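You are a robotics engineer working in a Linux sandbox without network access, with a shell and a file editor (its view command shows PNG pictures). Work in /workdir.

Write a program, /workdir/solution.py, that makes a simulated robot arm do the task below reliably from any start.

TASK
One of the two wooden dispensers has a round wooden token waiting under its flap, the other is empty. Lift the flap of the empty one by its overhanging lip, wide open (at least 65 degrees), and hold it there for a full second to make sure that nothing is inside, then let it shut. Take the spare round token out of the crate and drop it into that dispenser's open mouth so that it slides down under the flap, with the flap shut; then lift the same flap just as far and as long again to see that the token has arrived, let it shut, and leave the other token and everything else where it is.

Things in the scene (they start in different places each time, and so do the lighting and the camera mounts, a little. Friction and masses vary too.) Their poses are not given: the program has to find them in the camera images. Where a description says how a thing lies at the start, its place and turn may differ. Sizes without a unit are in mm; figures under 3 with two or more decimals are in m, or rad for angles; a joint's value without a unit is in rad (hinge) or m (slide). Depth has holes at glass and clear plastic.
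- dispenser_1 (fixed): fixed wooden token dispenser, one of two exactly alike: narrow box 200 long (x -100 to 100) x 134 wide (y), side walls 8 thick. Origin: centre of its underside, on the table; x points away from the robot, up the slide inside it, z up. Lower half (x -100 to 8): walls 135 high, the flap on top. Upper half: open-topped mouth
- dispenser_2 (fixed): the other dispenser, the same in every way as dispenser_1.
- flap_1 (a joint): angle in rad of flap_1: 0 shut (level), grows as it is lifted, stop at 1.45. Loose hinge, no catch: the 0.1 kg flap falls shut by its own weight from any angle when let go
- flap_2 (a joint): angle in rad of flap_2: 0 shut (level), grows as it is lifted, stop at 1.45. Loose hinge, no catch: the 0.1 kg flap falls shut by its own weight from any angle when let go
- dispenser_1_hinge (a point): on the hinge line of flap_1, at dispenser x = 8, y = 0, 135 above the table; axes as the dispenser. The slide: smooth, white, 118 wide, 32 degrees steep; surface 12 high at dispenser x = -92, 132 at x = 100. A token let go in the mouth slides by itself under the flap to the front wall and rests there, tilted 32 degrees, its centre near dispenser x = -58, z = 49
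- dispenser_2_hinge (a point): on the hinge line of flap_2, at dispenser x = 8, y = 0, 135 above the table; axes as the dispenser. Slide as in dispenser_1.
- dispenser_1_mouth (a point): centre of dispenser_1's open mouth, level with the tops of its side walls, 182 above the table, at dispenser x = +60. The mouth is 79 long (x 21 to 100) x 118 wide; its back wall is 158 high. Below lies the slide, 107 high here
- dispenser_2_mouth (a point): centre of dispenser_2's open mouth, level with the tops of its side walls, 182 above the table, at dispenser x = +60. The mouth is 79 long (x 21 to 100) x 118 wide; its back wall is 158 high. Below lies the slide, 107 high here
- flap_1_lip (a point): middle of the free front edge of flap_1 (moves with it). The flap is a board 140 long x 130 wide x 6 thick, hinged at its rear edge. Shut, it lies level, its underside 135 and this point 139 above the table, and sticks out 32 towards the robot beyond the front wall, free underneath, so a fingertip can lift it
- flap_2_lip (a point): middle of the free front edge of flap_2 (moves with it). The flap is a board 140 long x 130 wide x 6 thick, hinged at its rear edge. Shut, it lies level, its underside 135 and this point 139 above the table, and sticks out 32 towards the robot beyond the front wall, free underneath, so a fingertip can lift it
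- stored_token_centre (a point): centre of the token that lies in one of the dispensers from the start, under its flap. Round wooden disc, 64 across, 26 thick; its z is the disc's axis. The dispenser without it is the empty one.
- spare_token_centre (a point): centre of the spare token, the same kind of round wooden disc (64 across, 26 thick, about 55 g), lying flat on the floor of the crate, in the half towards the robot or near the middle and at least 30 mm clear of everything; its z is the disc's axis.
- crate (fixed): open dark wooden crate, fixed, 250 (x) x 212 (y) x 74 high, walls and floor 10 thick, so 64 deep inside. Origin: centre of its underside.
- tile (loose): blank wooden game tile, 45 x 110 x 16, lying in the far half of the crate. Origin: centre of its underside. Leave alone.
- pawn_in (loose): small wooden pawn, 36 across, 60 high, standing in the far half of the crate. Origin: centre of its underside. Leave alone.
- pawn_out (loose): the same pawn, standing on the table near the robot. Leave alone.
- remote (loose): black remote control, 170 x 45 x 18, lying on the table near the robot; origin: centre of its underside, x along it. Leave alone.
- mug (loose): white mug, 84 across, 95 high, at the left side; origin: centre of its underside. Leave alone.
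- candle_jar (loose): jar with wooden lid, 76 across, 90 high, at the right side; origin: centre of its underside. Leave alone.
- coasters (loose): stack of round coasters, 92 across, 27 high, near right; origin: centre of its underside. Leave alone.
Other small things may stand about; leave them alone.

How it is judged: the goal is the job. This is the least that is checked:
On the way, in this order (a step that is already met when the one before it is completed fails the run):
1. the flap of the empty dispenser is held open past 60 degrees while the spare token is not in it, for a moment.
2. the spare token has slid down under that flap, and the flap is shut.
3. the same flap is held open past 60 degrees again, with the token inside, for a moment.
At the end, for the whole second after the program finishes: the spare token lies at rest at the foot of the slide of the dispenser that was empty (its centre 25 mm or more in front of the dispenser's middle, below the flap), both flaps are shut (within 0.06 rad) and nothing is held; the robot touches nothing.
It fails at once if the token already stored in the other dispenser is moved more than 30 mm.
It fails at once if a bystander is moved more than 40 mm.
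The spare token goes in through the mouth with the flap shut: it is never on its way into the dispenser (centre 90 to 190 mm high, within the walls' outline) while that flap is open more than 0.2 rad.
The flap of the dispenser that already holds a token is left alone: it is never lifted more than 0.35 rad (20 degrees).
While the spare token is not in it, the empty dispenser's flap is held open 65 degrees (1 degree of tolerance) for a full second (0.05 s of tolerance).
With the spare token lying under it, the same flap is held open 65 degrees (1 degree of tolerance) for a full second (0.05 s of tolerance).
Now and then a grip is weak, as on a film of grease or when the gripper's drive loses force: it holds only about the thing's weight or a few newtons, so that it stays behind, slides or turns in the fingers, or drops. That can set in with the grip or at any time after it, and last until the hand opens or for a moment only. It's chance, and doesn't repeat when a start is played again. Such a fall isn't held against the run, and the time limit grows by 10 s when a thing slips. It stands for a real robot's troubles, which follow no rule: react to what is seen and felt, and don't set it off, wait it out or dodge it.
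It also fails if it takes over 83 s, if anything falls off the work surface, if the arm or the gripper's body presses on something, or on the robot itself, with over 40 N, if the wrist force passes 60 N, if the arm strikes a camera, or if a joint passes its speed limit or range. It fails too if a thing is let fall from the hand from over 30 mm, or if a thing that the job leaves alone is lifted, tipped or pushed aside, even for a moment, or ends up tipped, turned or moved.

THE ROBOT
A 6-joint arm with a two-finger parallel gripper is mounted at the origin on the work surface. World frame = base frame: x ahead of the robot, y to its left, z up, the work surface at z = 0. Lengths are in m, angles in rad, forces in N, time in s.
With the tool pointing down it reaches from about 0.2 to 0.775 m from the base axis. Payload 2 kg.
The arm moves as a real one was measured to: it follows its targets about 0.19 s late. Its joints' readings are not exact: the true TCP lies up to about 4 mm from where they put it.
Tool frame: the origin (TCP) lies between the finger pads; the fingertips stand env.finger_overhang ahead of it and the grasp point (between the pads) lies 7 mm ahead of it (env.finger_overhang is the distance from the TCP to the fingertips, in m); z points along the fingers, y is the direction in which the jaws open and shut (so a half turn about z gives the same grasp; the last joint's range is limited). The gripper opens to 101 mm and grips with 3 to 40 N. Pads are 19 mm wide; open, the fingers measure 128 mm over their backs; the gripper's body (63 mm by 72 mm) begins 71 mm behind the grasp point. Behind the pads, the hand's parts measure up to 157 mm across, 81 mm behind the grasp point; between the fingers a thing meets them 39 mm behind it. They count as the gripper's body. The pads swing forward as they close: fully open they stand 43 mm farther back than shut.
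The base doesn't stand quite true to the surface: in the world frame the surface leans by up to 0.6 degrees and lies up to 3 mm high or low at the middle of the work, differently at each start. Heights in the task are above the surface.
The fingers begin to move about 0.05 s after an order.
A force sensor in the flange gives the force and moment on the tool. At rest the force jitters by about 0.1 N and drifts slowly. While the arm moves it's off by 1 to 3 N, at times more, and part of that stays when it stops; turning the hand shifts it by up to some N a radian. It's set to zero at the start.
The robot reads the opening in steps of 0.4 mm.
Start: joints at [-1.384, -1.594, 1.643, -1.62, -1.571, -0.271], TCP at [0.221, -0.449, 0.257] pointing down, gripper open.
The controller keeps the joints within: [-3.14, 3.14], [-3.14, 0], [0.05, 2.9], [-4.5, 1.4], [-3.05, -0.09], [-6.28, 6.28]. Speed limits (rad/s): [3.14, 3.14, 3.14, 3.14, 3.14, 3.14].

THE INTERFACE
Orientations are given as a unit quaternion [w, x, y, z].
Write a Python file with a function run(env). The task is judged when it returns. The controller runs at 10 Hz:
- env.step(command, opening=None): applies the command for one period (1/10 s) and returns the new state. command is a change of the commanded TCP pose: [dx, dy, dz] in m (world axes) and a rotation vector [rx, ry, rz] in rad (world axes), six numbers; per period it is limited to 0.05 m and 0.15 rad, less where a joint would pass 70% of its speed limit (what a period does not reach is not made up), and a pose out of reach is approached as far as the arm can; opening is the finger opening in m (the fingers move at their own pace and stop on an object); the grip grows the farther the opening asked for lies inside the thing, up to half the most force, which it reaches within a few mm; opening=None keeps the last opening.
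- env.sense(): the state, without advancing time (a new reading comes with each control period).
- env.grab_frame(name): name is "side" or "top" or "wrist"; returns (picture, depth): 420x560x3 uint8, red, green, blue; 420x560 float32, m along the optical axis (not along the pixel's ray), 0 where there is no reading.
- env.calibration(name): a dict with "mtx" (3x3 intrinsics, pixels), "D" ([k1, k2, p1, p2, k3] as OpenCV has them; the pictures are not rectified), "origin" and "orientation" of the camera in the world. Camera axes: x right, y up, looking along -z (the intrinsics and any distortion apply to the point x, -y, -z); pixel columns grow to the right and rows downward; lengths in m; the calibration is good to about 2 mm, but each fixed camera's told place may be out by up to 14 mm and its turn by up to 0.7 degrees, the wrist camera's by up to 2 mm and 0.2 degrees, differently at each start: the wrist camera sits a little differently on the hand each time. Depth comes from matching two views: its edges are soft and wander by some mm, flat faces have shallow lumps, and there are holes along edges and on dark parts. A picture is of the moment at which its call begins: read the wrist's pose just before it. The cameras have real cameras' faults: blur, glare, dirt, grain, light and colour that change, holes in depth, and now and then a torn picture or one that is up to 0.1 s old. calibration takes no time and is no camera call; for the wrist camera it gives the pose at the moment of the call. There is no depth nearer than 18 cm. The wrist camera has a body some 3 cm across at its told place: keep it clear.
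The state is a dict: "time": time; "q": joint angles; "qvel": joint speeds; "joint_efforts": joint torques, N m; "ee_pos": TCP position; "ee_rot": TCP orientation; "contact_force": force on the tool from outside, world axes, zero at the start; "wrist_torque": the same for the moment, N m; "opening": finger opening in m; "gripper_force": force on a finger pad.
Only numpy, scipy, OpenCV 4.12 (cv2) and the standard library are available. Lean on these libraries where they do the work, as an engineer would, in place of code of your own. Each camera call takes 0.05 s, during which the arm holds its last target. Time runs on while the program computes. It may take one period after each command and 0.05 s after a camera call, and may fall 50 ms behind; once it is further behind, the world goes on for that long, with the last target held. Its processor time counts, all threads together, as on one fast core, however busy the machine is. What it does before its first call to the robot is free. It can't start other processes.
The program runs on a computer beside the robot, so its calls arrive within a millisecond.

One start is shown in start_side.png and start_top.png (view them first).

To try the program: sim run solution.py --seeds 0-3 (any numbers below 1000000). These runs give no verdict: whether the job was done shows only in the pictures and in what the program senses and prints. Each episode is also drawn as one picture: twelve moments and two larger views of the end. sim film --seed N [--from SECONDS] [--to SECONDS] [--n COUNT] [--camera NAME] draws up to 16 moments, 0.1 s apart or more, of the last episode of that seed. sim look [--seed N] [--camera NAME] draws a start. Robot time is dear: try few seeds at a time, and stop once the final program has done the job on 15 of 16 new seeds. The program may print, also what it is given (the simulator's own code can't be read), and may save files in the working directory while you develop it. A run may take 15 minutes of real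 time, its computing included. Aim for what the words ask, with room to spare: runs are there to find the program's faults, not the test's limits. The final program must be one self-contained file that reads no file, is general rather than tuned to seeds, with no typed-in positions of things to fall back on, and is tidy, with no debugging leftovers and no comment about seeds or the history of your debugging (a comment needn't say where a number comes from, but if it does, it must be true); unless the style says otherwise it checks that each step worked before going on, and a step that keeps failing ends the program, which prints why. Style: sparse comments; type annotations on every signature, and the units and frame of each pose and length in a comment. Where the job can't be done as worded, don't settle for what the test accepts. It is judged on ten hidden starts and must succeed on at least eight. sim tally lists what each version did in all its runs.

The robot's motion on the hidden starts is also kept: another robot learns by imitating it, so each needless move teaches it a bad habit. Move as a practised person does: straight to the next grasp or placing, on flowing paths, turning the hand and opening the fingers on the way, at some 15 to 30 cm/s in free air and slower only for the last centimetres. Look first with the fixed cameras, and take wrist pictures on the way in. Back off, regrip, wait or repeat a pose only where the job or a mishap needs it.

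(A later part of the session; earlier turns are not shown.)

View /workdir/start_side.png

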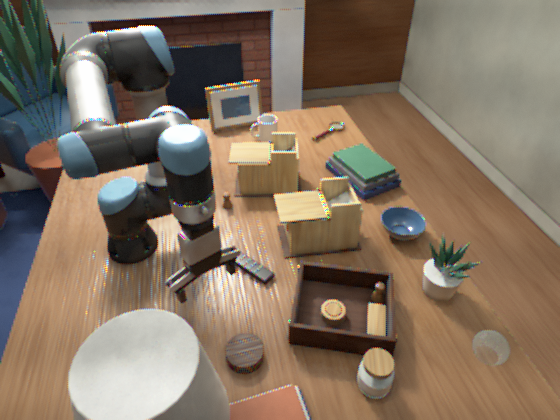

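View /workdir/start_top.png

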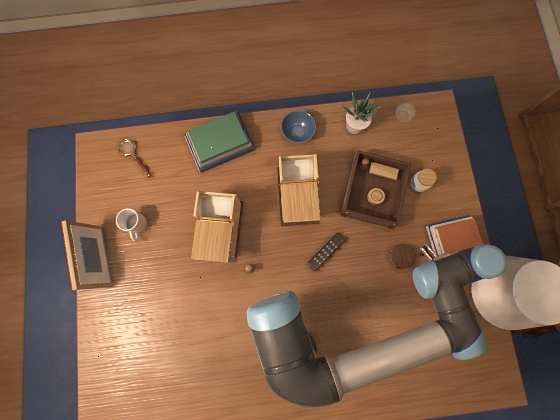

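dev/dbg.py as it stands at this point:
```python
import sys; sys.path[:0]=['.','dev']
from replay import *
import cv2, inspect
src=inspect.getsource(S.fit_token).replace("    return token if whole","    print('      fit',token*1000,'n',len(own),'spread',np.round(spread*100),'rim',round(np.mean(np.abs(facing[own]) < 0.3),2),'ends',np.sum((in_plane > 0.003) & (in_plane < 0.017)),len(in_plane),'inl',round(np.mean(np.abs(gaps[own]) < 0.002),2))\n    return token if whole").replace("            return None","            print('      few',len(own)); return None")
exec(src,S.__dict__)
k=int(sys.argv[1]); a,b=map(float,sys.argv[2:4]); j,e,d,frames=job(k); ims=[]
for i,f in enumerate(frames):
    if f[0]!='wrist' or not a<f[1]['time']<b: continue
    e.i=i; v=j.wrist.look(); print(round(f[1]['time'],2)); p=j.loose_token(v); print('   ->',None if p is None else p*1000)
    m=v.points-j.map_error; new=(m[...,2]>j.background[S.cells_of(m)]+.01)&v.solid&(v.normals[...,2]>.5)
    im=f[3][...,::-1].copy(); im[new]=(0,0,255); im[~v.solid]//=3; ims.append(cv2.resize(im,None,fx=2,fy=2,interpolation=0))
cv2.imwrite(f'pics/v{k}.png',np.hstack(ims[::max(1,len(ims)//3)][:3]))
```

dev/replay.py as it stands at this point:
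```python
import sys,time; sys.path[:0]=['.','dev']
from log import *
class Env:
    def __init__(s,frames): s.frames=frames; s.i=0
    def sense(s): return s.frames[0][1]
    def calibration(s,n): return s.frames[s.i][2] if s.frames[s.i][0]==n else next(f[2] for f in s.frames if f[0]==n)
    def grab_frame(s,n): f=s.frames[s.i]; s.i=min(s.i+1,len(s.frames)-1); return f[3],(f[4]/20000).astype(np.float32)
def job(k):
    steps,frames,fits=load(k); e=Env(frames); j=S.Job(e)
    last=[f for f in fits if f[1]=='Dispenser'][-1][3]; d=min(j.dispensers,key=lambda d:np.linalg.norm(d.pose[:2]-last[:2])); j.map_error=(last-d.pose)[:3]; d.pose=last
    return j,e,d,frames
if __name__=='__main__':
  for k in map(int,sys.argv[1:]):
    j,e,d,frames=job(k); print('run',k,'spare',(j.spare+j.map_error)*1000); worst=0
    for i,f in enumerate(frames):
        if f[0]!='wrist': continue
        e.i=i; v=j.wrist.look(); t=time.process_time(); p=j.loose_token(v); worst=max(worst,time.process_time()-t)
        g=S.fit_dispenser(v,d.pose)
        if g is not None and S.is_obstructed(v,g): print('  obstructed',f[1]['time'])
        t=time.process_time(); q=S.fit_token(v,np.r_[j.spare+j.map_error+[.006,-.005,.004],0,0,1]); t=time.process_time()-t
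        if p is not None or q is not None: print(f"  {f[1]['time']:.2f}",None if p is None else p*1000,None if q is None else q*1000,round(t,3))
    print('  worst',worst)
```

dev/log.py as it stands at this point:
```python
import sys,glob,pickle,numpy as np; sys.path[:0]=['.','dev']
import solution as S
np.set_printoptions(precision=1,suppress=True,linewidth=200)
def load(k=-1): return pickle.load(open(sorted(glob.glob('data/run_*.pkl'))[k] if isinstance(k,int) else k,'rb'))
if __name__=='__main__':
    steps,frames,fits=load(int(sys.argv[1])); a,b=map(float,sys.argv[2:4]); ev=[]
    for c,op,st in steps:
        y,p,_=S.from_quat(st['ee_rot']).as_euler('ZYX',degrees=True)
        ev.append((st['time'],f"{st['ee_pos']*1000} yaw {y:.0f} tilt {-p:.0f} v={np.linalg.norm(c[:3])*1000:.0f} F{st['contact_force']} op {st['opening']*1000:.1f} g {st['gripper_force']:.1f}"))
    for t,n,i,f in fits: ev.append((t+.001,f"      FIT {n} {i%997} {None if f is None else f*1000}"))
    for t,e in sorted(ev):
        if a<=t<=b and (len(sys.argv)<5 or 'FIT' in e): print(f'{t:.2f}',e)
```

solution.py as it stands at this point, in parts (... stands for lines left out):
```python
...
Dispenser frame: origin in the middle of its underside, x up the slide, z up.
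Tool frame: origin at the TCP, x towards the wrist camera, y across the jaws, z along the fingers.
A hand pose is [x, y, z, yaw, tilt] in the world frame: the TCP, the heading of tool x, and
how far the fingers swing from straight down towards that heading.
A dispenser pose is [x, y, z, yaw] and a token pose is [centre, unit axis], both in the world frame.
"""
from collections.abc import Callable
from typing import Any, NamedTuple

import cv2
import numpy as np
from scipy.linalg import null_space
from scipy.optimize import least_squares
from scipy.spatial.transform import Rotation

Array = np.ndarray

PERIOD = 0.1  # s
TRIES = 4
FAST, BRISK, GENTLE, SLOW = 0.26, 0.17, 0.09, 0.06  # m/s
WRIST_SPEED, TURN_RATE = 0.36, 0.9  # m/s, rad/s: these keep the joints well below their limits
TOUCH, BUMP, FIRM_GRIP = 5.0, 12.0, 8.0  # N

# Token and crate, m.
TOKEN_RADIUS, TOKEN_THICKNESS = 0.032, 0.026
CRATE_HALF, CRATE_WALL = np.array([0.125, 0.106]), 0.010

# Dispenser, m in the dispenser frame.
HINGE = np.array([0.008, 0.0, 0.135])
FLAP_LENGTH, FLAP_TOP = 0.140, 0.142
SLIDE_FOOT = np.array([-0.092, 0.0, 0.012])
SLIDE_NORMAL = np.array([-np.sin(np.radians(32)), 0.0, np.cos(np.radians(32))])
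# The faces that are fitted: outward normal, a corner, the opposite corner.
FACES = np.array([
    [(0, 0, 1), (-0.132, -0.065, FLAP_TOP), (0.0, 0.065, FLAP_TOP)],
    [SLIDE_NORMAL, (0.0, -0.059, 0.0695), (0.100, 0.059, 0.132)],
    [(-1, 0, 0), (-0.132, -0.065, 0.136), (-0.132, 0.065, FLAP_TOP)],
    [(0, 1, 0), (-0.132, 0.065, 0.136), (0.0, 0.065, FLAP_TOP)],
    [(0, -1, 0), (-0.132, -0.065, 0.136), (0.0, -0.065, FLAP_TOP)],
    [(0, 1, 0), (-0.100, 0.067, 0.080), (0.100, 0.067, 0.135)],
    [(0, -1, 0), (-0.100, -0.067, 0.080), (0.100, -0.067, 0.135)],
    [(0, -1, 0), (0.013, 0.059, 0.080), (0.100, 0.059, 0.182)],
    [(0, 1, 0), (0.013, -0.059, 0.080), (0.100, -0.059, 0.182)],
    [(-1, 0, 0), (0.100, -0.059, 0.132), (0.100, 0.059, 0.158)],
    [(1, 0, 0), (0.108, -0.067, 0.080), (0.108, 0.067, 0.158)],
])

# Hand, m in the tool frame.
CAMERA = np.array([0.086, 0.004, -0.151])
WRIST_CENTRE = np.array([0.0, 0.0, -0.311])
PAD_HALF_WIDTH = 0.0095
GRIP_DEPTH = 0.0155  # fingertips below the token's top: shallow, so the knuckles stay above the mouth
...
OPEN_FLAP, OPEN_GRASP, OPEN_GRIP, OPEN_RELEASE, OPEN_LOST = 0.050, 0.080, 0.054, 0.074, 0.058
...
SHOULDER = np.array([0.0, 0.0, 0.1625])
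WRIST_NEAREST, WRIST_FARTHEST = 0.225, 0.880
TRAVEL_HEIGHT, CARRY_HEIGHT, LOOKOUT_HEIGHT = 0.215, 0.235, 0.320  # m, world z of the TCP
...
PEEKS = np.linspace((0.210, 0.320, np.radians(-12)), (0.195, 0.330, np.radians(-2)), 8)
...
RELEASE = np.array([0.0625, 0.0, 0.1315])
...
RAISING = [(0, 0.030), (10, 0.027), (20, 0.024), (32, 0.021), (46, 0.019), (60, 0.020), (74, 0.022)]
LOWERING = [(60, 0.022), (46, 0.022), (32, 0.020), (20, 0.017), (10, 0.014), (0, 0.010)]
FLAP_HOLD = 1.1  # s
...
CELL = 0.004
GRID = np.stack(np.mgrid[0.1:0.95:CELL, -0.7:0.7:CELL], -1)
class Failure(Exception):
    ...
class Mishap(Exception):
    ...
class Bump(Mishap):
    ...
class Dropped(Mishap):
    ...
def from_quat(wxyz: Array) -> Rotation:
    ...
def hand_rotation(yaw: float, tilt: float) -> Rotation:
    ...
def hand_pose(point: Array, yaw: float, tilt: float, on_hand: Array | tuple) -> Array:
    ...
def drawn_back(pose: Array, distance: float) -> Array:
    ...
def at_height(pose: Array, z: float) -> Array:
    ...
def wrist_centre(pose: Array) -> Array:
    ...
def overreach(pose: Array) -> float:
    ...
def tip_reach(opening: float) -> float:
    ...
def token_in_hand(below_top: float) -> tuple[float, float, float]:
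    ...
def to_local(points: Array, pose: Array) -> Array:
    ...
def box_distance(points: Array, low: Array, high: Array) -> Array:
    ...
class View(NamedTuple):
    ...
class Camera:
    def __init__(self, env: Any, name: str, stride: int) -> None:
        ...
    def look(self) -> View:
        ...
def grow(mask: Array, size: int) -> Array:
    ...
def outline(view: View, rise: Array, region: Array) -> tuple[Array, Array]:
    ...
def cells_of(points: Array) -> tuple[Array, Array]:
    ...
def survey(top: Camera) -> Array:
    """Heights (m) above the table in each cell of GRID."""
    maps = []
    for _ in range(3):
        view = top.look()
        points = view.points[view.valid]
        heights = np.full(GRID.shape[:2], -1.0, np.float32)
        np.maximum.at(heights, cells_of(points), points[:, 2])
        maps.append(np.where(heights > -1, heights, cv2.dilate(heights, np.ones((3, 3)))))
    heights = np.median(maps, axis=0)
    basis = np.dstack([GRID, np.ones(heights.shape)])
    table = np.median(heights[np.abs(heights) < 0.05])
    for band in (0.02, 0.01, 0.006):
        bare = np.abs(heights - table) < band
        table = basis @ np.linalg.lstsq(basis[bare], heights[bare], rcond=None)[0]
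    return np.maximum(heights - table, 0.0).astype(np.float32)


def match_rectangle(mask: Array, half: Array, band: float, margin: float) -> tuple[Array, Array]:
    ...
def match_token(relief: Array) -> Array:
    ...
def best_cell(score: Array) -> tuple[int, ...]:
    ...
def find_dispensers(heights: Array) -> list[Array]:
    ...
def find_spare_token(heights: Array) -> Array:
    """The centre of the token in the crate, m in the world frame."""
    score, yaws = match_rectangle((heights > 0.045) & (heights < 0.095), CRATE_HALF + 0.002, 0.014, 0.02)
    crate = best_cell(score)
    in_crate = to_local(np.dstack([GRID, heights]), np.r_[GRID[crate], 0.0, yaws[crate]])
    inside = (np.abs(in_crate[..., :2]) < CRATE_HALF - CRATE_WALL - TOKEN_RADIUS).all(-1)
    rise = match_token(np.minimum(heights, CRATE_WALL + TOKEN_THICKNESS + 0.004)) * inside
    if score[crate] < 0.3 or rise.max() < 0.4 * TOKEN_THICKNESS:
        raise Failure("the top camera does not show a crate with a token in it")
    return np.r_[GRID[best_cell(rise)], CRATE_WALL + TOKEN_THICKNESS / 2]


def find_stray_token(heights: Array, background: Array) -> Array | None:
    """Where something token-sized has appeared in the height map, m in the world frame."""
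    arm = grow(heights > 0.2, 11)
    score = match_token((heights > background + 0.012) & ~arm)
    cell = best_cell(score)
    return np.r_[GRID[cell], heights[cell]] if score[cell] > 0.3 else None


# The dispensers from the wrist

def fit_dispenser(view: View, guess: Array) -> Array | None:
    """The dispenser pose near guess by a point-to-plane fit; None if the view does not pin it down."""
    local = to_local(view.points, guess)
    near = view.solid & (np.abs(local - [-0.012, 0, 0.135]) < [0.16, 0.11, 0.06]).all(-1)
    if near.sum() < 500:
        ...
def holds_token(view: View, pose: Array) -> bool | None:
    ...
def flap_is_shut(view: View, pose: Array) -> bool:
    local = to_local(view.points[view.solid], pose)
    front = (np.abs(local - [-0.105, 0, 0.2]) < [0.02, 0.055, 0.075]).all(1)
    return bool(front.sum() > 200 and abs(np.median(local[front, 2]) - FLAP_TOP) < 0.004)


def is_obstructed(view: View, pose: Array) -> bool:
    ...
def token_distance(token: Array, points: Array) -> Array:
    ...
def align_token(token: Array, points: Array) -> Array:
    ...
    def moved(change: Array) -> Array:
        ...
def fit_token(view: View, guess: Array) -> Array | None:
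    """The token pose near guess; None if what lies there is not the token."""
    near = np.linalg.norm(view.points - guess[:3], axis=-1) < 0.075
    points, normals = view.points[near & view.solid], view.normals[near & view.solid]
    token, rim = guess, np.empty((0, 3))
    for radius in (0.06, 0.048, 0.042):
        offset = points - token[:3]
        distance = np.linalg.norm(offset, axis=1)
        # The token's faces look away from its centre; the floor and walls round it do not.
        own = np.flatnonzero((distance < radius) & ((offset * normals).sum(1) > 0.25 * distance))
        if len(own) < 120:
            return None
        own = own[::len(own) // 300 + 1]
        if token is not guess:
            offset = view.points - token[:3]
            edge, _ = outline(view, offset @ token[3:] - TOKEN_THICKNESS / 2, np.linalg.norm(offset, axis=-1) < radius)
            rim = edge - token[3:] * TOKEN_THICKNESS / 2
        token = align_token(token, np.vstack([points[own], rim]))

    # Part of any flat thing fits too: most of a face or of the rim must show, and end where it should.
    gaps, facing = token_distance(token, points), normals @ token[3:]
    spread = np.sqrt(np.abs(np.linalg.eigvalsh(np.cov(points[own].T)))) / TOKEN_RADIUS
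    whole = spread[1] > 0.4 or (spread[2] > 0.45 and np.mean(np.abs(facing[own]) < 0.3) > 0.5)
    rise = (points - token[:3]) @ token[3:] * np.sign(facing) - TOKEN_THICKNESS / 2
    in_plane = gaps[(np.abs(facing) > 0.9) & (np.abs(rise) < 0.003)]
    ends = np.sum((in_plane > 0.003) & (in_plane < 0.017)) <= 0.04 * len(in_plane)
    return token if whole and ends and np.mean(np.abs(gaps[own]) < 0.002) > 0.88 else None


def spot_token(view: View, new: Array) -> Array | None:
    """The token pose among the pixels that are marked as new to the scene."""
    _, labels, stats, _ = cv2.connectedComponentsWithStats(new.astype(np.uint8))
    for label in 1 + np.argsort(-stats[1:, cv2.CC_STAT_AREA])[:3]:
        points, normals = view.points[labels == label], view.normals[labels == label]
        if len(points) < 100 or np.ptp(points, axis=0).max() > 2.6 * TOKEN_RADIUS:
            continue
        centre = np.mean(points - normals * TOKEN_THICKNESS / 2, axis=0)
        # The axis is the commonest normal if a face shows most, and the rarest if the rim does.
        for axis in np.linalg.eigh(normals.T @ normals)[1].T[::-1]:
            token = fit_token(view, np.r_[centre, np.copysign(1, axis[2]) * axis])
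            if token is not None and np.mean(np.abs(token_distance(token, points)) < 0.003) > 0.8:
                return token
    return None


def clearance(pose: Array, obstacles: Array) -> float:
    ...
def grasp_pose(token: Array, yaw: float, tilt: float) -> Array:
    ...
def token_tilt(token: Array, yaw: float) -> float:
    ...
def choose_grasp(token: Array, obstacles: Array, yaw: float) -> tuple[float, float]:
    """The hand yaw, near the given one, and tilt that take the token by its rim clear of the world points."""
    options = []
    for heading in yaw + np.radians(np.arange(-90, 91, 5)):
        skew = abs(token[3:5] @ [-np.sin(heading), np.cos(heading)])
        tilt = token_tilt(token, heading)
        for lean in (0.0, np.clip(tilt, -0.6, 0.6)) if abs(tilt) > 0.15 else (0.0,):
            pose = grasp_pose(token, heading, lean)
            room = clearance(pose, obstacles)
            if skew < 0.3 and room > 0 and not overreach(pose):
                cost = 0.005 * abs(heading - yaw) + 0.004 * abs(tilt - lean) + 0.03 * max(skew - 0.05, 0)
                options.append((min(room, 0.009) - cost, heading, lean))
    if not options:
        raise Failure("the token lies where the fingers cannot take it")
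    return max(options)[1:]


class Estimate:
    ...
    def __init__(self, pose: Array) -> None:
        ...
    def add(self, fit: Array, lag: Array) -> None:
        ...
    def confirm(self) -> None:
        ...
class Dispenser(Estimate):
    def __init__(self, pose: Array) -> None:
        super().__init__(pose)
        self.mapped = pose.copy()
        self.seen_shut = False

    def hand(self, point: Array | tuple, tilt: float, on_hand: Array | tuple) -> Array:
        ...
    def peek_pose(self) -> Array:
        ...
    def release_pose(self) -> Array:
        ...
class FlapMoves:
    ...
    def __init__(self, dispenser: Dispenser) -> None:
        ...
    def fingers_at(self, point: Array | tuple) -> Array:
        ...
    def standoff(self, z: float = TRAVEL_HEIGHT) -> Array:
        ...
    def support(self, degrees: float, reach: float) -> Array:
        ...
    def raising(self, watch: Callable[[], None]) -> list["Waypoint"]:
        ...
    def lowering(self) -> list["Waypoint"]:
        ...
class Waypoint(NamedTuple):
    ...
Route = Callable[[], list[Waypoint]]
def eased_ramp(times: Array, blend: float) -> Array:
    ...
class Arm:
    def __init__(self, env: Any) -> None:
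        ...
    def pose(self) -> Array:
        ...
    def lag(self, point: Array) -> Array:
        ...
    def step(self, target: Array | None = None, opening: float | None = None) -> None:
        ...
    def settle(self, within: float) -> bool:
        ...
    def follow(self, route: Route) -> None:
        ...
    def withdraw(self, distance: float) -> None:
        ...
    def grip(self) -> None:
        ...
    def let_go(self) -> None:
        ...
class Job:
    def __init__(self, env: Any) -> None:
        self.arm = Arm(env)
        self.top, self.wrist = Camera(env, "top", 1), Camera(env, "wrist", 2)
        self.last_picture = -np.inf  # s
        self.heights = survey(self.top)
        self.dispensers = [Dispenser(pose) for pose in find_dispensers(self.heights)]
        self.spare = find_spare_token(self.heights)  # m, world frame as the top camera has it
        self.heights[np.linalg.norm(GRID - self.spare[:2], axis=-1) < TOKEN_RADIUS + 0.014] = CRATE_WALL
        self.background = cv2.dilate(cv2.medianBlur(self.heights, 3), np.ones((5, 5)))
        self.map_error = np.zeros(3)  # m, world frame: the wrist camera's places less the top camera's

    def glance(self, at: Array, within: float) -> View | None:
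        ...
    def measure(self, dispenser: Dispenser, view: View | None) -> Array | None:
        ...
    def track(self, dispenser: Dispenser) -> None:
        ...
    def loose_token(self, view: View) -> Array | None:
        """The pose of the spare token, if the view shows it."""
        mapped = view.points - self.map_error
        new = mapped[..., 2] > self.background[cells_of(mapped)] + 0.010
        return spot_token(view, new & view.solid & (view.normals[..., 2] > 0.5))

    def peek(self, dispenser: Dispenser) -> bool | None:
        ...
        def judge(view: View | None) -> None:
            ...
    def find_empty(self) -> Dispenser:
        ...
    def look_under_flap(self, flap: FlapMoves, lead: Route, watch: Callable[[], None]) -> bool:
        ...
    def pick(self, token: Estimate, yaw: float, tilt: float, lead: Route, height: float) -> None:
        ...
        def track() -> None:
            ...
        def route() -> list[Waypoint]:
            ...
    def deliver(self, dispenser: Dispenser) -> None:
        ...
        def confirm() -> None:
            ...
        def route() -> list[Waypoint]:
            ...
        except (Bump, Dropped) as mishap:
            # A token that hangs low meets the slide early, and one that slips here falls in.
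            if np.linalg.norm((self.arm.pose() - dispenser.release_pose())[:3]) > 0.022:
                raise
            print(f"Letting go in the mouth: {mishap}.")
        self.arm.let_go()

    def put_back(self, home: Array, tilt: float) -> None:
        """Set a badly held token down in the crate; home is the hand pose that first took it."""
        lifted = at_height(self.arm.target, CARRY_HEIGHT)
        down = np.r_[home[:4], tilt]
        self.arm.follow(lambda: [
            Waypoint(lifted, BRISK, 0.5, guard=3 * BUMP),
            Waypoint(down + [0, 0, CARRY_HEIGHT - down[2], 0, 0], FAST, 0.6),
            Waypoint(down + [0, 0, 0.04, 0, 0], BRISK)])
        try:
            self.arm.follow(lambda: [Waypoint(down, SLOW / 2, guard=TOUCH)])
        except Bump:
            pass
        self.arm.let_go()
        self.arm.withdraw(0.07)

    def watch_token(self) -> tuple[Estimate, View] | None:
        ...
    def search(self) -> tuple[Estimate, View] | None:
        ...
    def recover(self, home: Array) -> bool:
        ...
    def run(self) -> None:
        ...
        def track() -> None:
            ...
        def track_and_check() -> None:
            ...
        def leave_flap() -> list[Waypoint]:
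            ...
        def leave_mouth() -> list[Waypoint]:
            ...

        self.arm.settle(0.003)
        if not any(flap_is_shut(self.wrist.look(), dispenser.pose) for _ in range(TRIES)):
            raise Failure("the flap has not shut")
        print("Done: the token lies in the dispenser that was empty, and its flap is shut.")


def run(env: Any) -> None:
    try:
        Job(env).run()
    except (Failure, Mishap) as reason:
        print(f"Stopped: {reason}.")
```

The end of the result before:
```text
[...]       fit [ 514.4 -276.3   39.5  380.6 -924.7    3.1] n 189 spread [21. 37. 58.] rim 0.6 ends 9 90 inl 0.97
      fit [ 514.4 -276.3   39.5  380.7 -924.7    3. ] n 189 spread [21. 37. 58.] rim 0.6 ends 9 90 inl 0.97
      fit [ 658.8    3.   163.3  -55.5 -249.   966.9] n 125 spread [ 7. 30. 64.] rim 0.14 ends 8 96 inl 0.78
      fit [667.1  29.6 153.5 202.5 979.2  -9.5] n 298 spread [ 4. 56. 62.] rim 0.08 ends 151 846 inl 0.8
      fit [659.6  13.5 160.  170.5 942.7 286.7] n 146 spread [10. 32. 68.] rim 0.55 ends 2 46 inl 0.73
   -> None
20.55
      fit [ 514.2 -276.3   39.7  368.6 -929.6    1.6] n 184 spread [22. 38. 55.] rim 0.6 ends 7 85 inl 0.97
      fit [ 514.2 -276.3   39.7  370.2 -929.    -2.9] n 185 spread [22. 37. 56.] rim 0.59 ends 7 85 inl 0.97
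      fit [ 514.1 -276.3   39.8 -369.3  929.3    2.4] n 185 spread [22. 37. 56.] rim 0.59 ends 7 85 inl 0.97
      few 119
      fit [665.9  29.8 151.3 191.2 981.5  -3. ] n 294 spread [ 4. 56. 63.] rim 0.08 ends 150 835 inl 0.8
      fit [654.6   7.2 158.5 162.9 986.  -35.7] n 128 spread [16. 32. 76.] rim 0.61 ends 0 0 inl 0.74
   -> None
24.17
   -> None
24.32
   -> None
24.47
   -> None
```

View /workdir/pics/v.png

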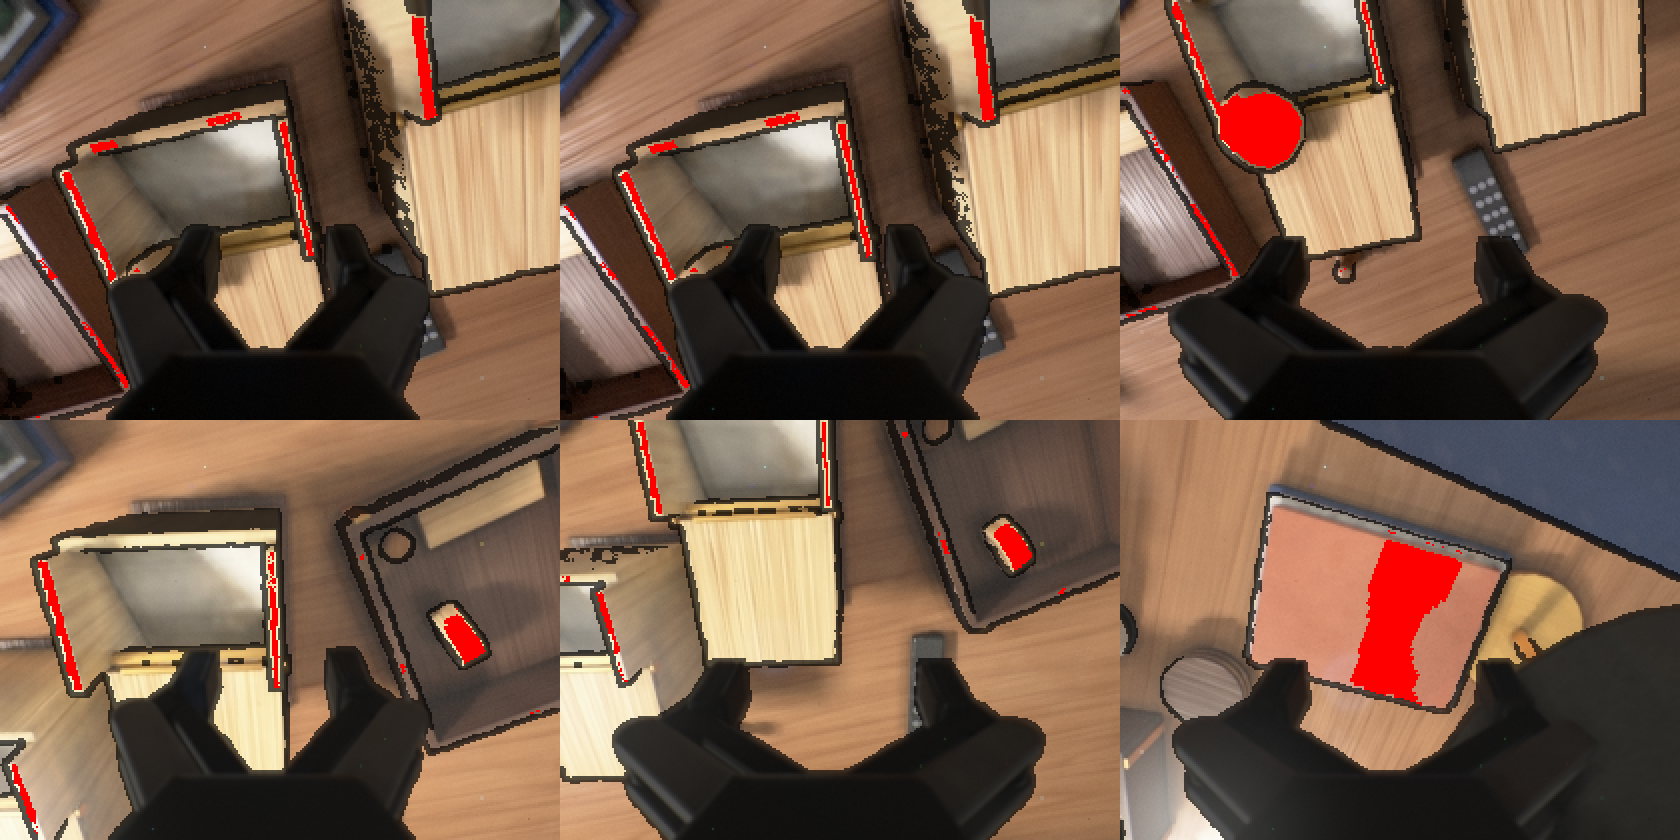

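```bash
cd /workdir; python3 - <<'E'
s=open('solution.py').read()
def rep(a,b):
    global s
    assert s.count(a)==1,(s.count(a),a)
    s=s.replace(a,b)
rep("TOUCH, BUMP, FIRM_GRIP = 5.0, 12.0, 8.0","TOUCH, BUMP, FIRM_GRIP = 8.0, 12.0, 8.0")
rep("FLAP_LENGTH, FLAP_TOP = 0.140, 0.142\n","FLAP_LENGTH, FLAP_TOP = 0.140, 0.142\nSIDE_WALL_TOP, BACK_WALL_TOP = 0.182, 0.158\n")
s=s.replace("0.059, 0.182)]","0.059, SIDE_WALL_TOP)]").replace(", 0.158)]",", BACK_WALL_TOP)]")
rep('''    """Heights (m) above the table in each cell of GRID."""''','''    """Heights (m) above the table in each cell of GRID; -1 where the camera sees nothing."""''')
rep("return np.maximum(heights - table, 0.0).astype(np.float32)","return np.where(heights > -0.1, np.maximum(heights - table, 0), -1).astype(np.float32)")
rep("np.minimum(heights, CRATE_WALL + TOKEN_THICKNESS + 0.004)","np.clip(heights, CRATE_WALL, CRATE_WALL + TOKEN_THICKNESS + 0.004)")
a=s.index("def find_stray_token("); b=s.index("# The dispensers from the wrist")
s=s[:a]+'''def without_token(heights: Array, token: Array, dispensers: list[Array]) -> Array:
    """The height map less the token (m, world frame), with the mouths' thin walls drawn in."""
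    heights = np.where(np.linalg.norm(GRID - token[:2], axis=-1) < TOKEN_RADIUS + 0.014, CRATE_WALL, heights)
    for pose in dispensers:
        x, y, _ = np.moveaxis(to_local(np.dstack([GRID, heights]), pose), -1, 0)
        heights[(np.abs(x - 0.104) < 0.005) & (np.abs(y) < 0.068)] = BACK_WALL_TOP
        heights[(np.abs(x - 0.057) < 0.045) & (np.abs(np.abs(y) - 0.063) < 0.005)] = SIDE_WALL_TOP
    return heights


def find_stray_token(heights: Array, background: Array) -> Array | None:
    """Where something token-sized has appeared in the height map, m in the world frame."""
    arm = grow(heights > 0.22, 11) | grow(background > 0.22, 11)
    score = match_token((heights > background + 0.012) & ~grow(background < 0, 7) & ~arm)
    cell = best_cell(score)
    return np.r_[GRID[cell], heights[cell]] if score[cell] > 0.25 else None


'''+s[b:]
rep("""    front = (np.abs(local - [-0.105, 0, 0.2]) < [0.02, 0.055, 0.075]).all(1)
    return bool(front.sum() > 200 and abs(np.median(local[front, 2]) - FLAP_TOP) < 0.004)""",
"""    flap = (np.abs(local - [-0.075, 0, 0.2]) < [0.05, 0.055, 0.075]).all(1)
    return bool(flap.sum() > 400 and abs(np.median(local[flap, 2]) - FLAP_TOP) < 0.003)""")
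rep("""        own = own[::len(own) // 300 + 1]
""","")
rep("np.vstack([points[own], rim])","np.vstack([points[own[::len(own) // 300 + 1]], rim])")
rep("<= 0.04 * len(in_plane)","< 0.08 * len(own)")
rep("if len(own) < 120:","if len(own) < 100:")
rep("if len(points) < 100 or np.ptp","if len(points) < 60 or np.ptp")
rep("""        for lean in (0.0, np.clip(tilt, -0.6, 0.6)) if abs(tilt) > 0.15 else (0.0,):""",
"""        for lean in (0.0, tilt) if 0.15 < abs(tilt) < 0.7 else (0.0,):""")
rep("""        self.heights = survey(self.top)
        self.dispensers = [Dispenser(pose) for pose in find_dispensers(self.heights)]
        self.spare = find_spare_token(self.heights)  # m, world frame as the top camera has it
        self.heights[np.linalg.norm(GRID - self.spare[:2], axis=-1) < TOKEN_RADIUS + 0.014] = CRATE_WALL
""","""        heights = survey(self.top)
        poses = find_dispensers(heights)
        self.dispensers = [Dispenser(pose) for pose in poses]
        self.spare = find_spare_token(heights)  # m, world frame as the top camera has it
        self.heights = without_token(heights, self.spare, poses)
""")
rep("        super().__init__(pose)\n        self.mapped = pose.copy()","        super().__init__(pose.copy())\n        self.mapped = pose")
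rep("new = mapped[..., 2] > self.background[cells_of(mapped)] + 0.010","new = mapped[..., 2] > np.maximum(self.background[cells_of(mapped)], 0) + 0.010")
a=s.index("    def put_back("); b=s.index("def run(env")
s=s[:a]+'''    def put_back(self, home: Array, askew: float = 0.0) -> None:
        """Set the token, which is tilted by askew in the fingers, down in the crate so that it ends up flat.

        home is the hand pose that first took it.
        """
        # An upright token may be tipped either way: take the way that raises the camera.
        askew -= np.pi * (askew > 1.4)
        down = np.r_[home[:4], np.clip(np.clip(askew, -0.95, 0.95) - askew, -0.5, 0.7)]
        lifted = at_height(self.arm.target, CARRY_HEIGHT + 0.015)
        self.arm.follow(lambda: [Waypoint(lifted, BRISK, 0.5, guard=3 * BUMP),
                                 Waypoint(np.r_[down[:2], lifted[2], down[3:]], FAST, 0.5),
                                 Waypoint(down + [0, 0, 0.035, 0, 0], BRISK)])
        with suppress(Bump):
            self.arm.follow(lambda: [Waypoint(down, SLOW / 2, guard=TOUCH)])
        self.arm.let_go()
        clear = drawn_back(self.arm.target, 0.06)
        self.arm.follow(lambda: [Waypoint(clear, BRISK, guard=3 * BUMP), Waypoint(at_height(home, 0.16), BRISK)])

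    def watch_token(self) -> tuple[Estimate, View] | None:
        """The token once it lies still in the wrist camera's sight, and the view of it."""
        self.arm.settle(0.002)
        last, misses = None, 0
        for _ in range(30):
            view = self.wrist.look()
            pose = self.loose_token(view)
            if pose is not None and last is not None and np.linalg.norm((pose - last)[:3]) < 0.0015:
                token = Estimate(pose)
                for fit in (last, pose):
                    token.add(np.r_[fit[:3], pose[3:]], np.zeros(3))
                return token, view
            last, misses = pose, misses + (pose is None)
            if misses > 2:
                break
            self.arm.step()
        return None

    def search(self) -> tuple[Estimate, View] | None:
        """Look for the token from higher up and farther back, then with the top camera."""
        here = self.arm.target
        lookout = np.r_[here[:2] * (1 - 0.1 / np.hypot(*here[:2])), LOOKOUT_HEIGHT, here[3], 0.0]
        self.arm.follow(lambda: [Waypoint(at_height(here, max(here[2], TRAVEL_HEIGHT)), FAST, 0.5),
                                 Waypoint(lookout, FAST, 0.5, OPEN_GRASP)])
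        if found := self.watch_token():
            return found
        place = find_stray_token(survey(self.top), self.background)
        if place is None:
            return None
        above = np.r_[(place + self.map_error)[:2], CARRY_HEIGHT, np.arctan2(place[1], place[0]), 0.0]
        if overreach(above) or np.hypot(*above[:2]) < WRIST_NEAREST:
            raise Failure("the token has rolled out of reach")
        self.arm.follow(lambda: [Waypoint(above, FAST, 0.6)])
        return self.watch_token()

    def obstacles(self, token: Array, view: View | None) -> Array:
        """World points (m) round the token: from the view where it shows any, else from the height map."""
        seen = view.points[view.solid] if view else np.empty((0, 3))
        hidden = np.ones(self.heights.shape, bool)
        hidden[cells_of(seen - self.map_error)] = False
        points = np.vstack([seen[::3], np.dstack([GRID, self.heights])[hidden] + self.map_error])
        points = points[np.linalg.norm(points[:, :2] - token[:2], axis=1) < 0.2]
        return points[(token_distance(token, points) > 0.005) & (points[:, 2] > token[2] - 0.005)]

    def recover(self, dispenser: Dispenser, home: Array) -> None:
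        """Find the token and take it again, unless it may have fallen into the dispenser."""
        if self.arm.holding:
            self.put_back(home)
        from_mouth = np.hypot(*(self.arm.target - dispenser.release_pose())[:2])
        found = self.watch_token() or (from_mouth > 0.03 and self.search())
        if not found:
            if from_mouth > 0.15:
                raise Failure("the token is nowhere to be seen")
            return
        token, view = found
        here = self.arm.target
        yaw, tilt = choose_grasp(token.pose, self.obstacles(token.pose, view), np.clip(here[3], -0.8, 0.8))
        overhead = np.abs(here - grasp_pose(token.pose, yaw, tilt))[[0, 1, 3, 4]] < [0.015, 0.015, 0.3, 0.1]
        height = here[2] if overhead.all() else TRAVEL_HEIGHT
        rise = [Waypoint(at_height(here, height), FAST, 0.5)] if here[2] < height else []
        self.pick(token, yaw, tilt, lambda: rise, height)
        askew = token_tilt(token.pose, yaw) - tilt
        if abs(askew) > 0.2:
            self.put_back(home, askew)
            raise Mishap("the token lay askew and had to be laid flat")

    def check_arrival(self, flap: FlapMoves) -> None:
        """Go from the mouth to the lip, see the token under the flap and shut it."""
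        def watch() -> None:
            view = self.glance(flap.dispenser.pose, 0.22)
            fit = self.measure(flap.dispenser, view)
            if fit is not None and is_obstructed(view, fit):
                raise Dropped("the token has not gone down the slide")

        clear = at_height(self.arm.target, max(self.arm.target[2], TRAVEL_HEIGHT))
        arrived = self.look_under_flap(flap, lambda: [Waypoint(clear, BRISK, 0.5, guard=3 * BUMP)], watch)
        self.arm.follow(lambda: flap.lowering() + [Waypoint(flap.standoff(0.18), BRISK, 0.4)])
        self.arm.settle(0.002)
        if not arrived:
            raise Dropped("the token is not under the flap")

    def run(self) -> None:
        dispenser = self.find_empty()
        flap = FlapMoves(dispenser)

        def leave_flap() -> list[Waypoint]:
            return flap.lowering() + [Waypoint(flap.standoff(), FAST, 0.6, watch=lambda: self.track(dispenser))]

        if self.look_under_flap(flap, list, lambda: self.track(dispenser)):
            self.arm.follow(leave_flap)
            raise Failure("the dispenser that looked empty holds a token")

        token = Estimate(np.r_[self.spare + self.map_error, 0.0, 0.0, 1.0])
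        yaw, tilt = choose_grasp(token.pose, self.obstacles(token.pose, None), dispenser.pose[3])
        for attempt in range(TRIES + 1):
            try:
                if attempt == 0:
                    self.pick(token, yaw, tilt, leave_flap, TRAVEL_HEIGHT)
                else:
                    self.recover(dispenser, grasp_pose(token.pose, yaw, tilt))
                if self.arm.holding:
                    self.deliver(dispenser)
                self.check_arrival(flap)
                break
            except Mishap as mishap:
                print(f"Trying again: {mishap}.")
        else:
            raise Failure("the token could not be brought into the dispenser")

        if not any(flap_is_shut(self.wrist.look(), dispenser.pose) for _ in range(TRIES)):
            raise Failure("the flap has not shut")
        print("Done: the token lies in the dispenser that was empty, and its flap is shut.")


'''+s[b:]
rep("from typing import","from contextlib import suppress\nfrom typing import")
open('solution.py','w').write(s)
E
python3 dev/dbg.py 1 18 21.2 | grep -v '  f';  python3 dev/dbg.py 2 18.3 25 | grep -v '  f'
cat > dev/t2.py <<'E'
import sys,glob,time; sys.path[:0]=['.','dev']
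from replay import *
# first-grasp choice from the top map against the clearance that the wrist pictures show; false finds
for f in sorted(glob.glob('old/run_*')+glob.glob('data/run_*')):
    j,e,d,frames=job(f); tok=np.r_[j.spare+j.map_error,0,0,1]; ob=j.obstacles(tok,None)
    t=time.process_time(); yaw,tilt=S.choose_grasp(tok,ob,d.pose[3]); t=time.process_time()-t
    c0=S.clearance(S.grasp_pose(tok,yaw,0),ob); cs=[]; cn=[]
    for i,fr in enumerate(frames):
        if fr[0]=='wrist' and fr[1]['time']<16 and np.hypot(*(fr[1]['ee_pos']-tok[:3])[:2])<.05 and fr[1]['gripper_force']<1:
            e.i=i; v=j.wrist.look(); p=S.fit_token(v,tok)
            if p is not None:
                P=v.points[v.solid]; P=P[(S.token_distance(p,P)>.005)&(P[:,2]>p[2]-.005)][::2]
                cs.append(S.clearance(S.grasp_pose(p,yaw,0),P)); cn.append(S.clearance(S.grasp_pose(p,d.pose[3],0),P))
    print(f[-12:-4],f'turn {np.degrees(yaw-d.pose[3]):4.0f} map {c0*1000:5.1f} wrist',np.array(cs)*1000,'unturned',np.round(min(cn or [0])*1000,1),round(t,3))
E
OMP_NUM_THREADS=1 OPENBLAS_NUM_THREADS=1 python3 dev/t2.py
```

```text
18.18
   -> None
18.46
   -> None
18.77
   -> None
20.27
   -> [ 579.    34.8  175.  -435.1 -577.6  690.7]
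20.42
   -> [ 579.2   34.7  174.9 -433.4 -582.5  687.7]
20.57
   -> [ 579.1   34.5  174.7 -436.5 -587.2  681.6]
18.52
   -> [ 545.  -264.2   39.7  359.5 -933.2    2. ]
20.01
   -> [ 513.5 -276.4   40.1  400.6 -916.3   -1.1]
20.27
   -> [ 514.4 -276.4   39.5  378.8 -925.4   13.3]
20.55
   -> [ 514.2 -276.3   39.7  368.6 -929.6    1.6]
24.17
   -> None
24.32
   -> None
24.47
   -> None
15174331 turn    0 map  20.2 wrist [19.7 19.6 20.  19.5] unturned 19.5 0.006
94683638 turn  -45 map   7.0 wrist [7.9 7.4 7.1 7.9] unturned 0.0 0.006
80874715 turn  -10 map  10.5 wrist [10.4 11.1 11.1 11. ] unturned 6.5 0.006
77297028 turn    0 map  12.0 wrist [12.3 13.1 12.9 12.9] unturned 12.3 0.005
38620575 turn    0 map  12.1 wrist [12.  13.4 12.9 12.6] unturned 12.0 0.006
84314775 turn  -25 map   8.2 wrist [0. 0. 0. 0.] unturned 0.0 0.006
50049538 turn    0 map  15.9 wrist [14.4 14.1 14.2 14. ] unturned 14.0 0.006
99403674 turn    0 map  12.0 wrist [12.2 12.9 12.7 12.9] unturned 12.2 0.005
16564884 turn    5 map   8.6 wrist [6.2 5.1 5.2 4.5] unturned 3.5 0.006
57128624 turn  -25 map   8.2 wrist [0. 0. 0. 0.] unturned 0.0 0.006
88440521 turn    0 map  15.8 wrist [14.3 14.4 14.5 14.3] unturned 14.3 0.006
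19329126 turn    0 map  18.3 wrist [19.9 19.7 20.3 19.1 20.5 20.4] unturned 19.1 0.006
43803791 turn    0 map  10.6 wrist [9.6 8.3 8.7 8.2] unturned 8.2 0.006
62755610 turn    0 map  20.2 wrist [19.7 19.1 20.1 19.8] unturned 19.1 0.006
58680565 turn    0 map  32.2 wrist [28.4 26.9 27.3 27.3] unturned 26.9 0.006
```

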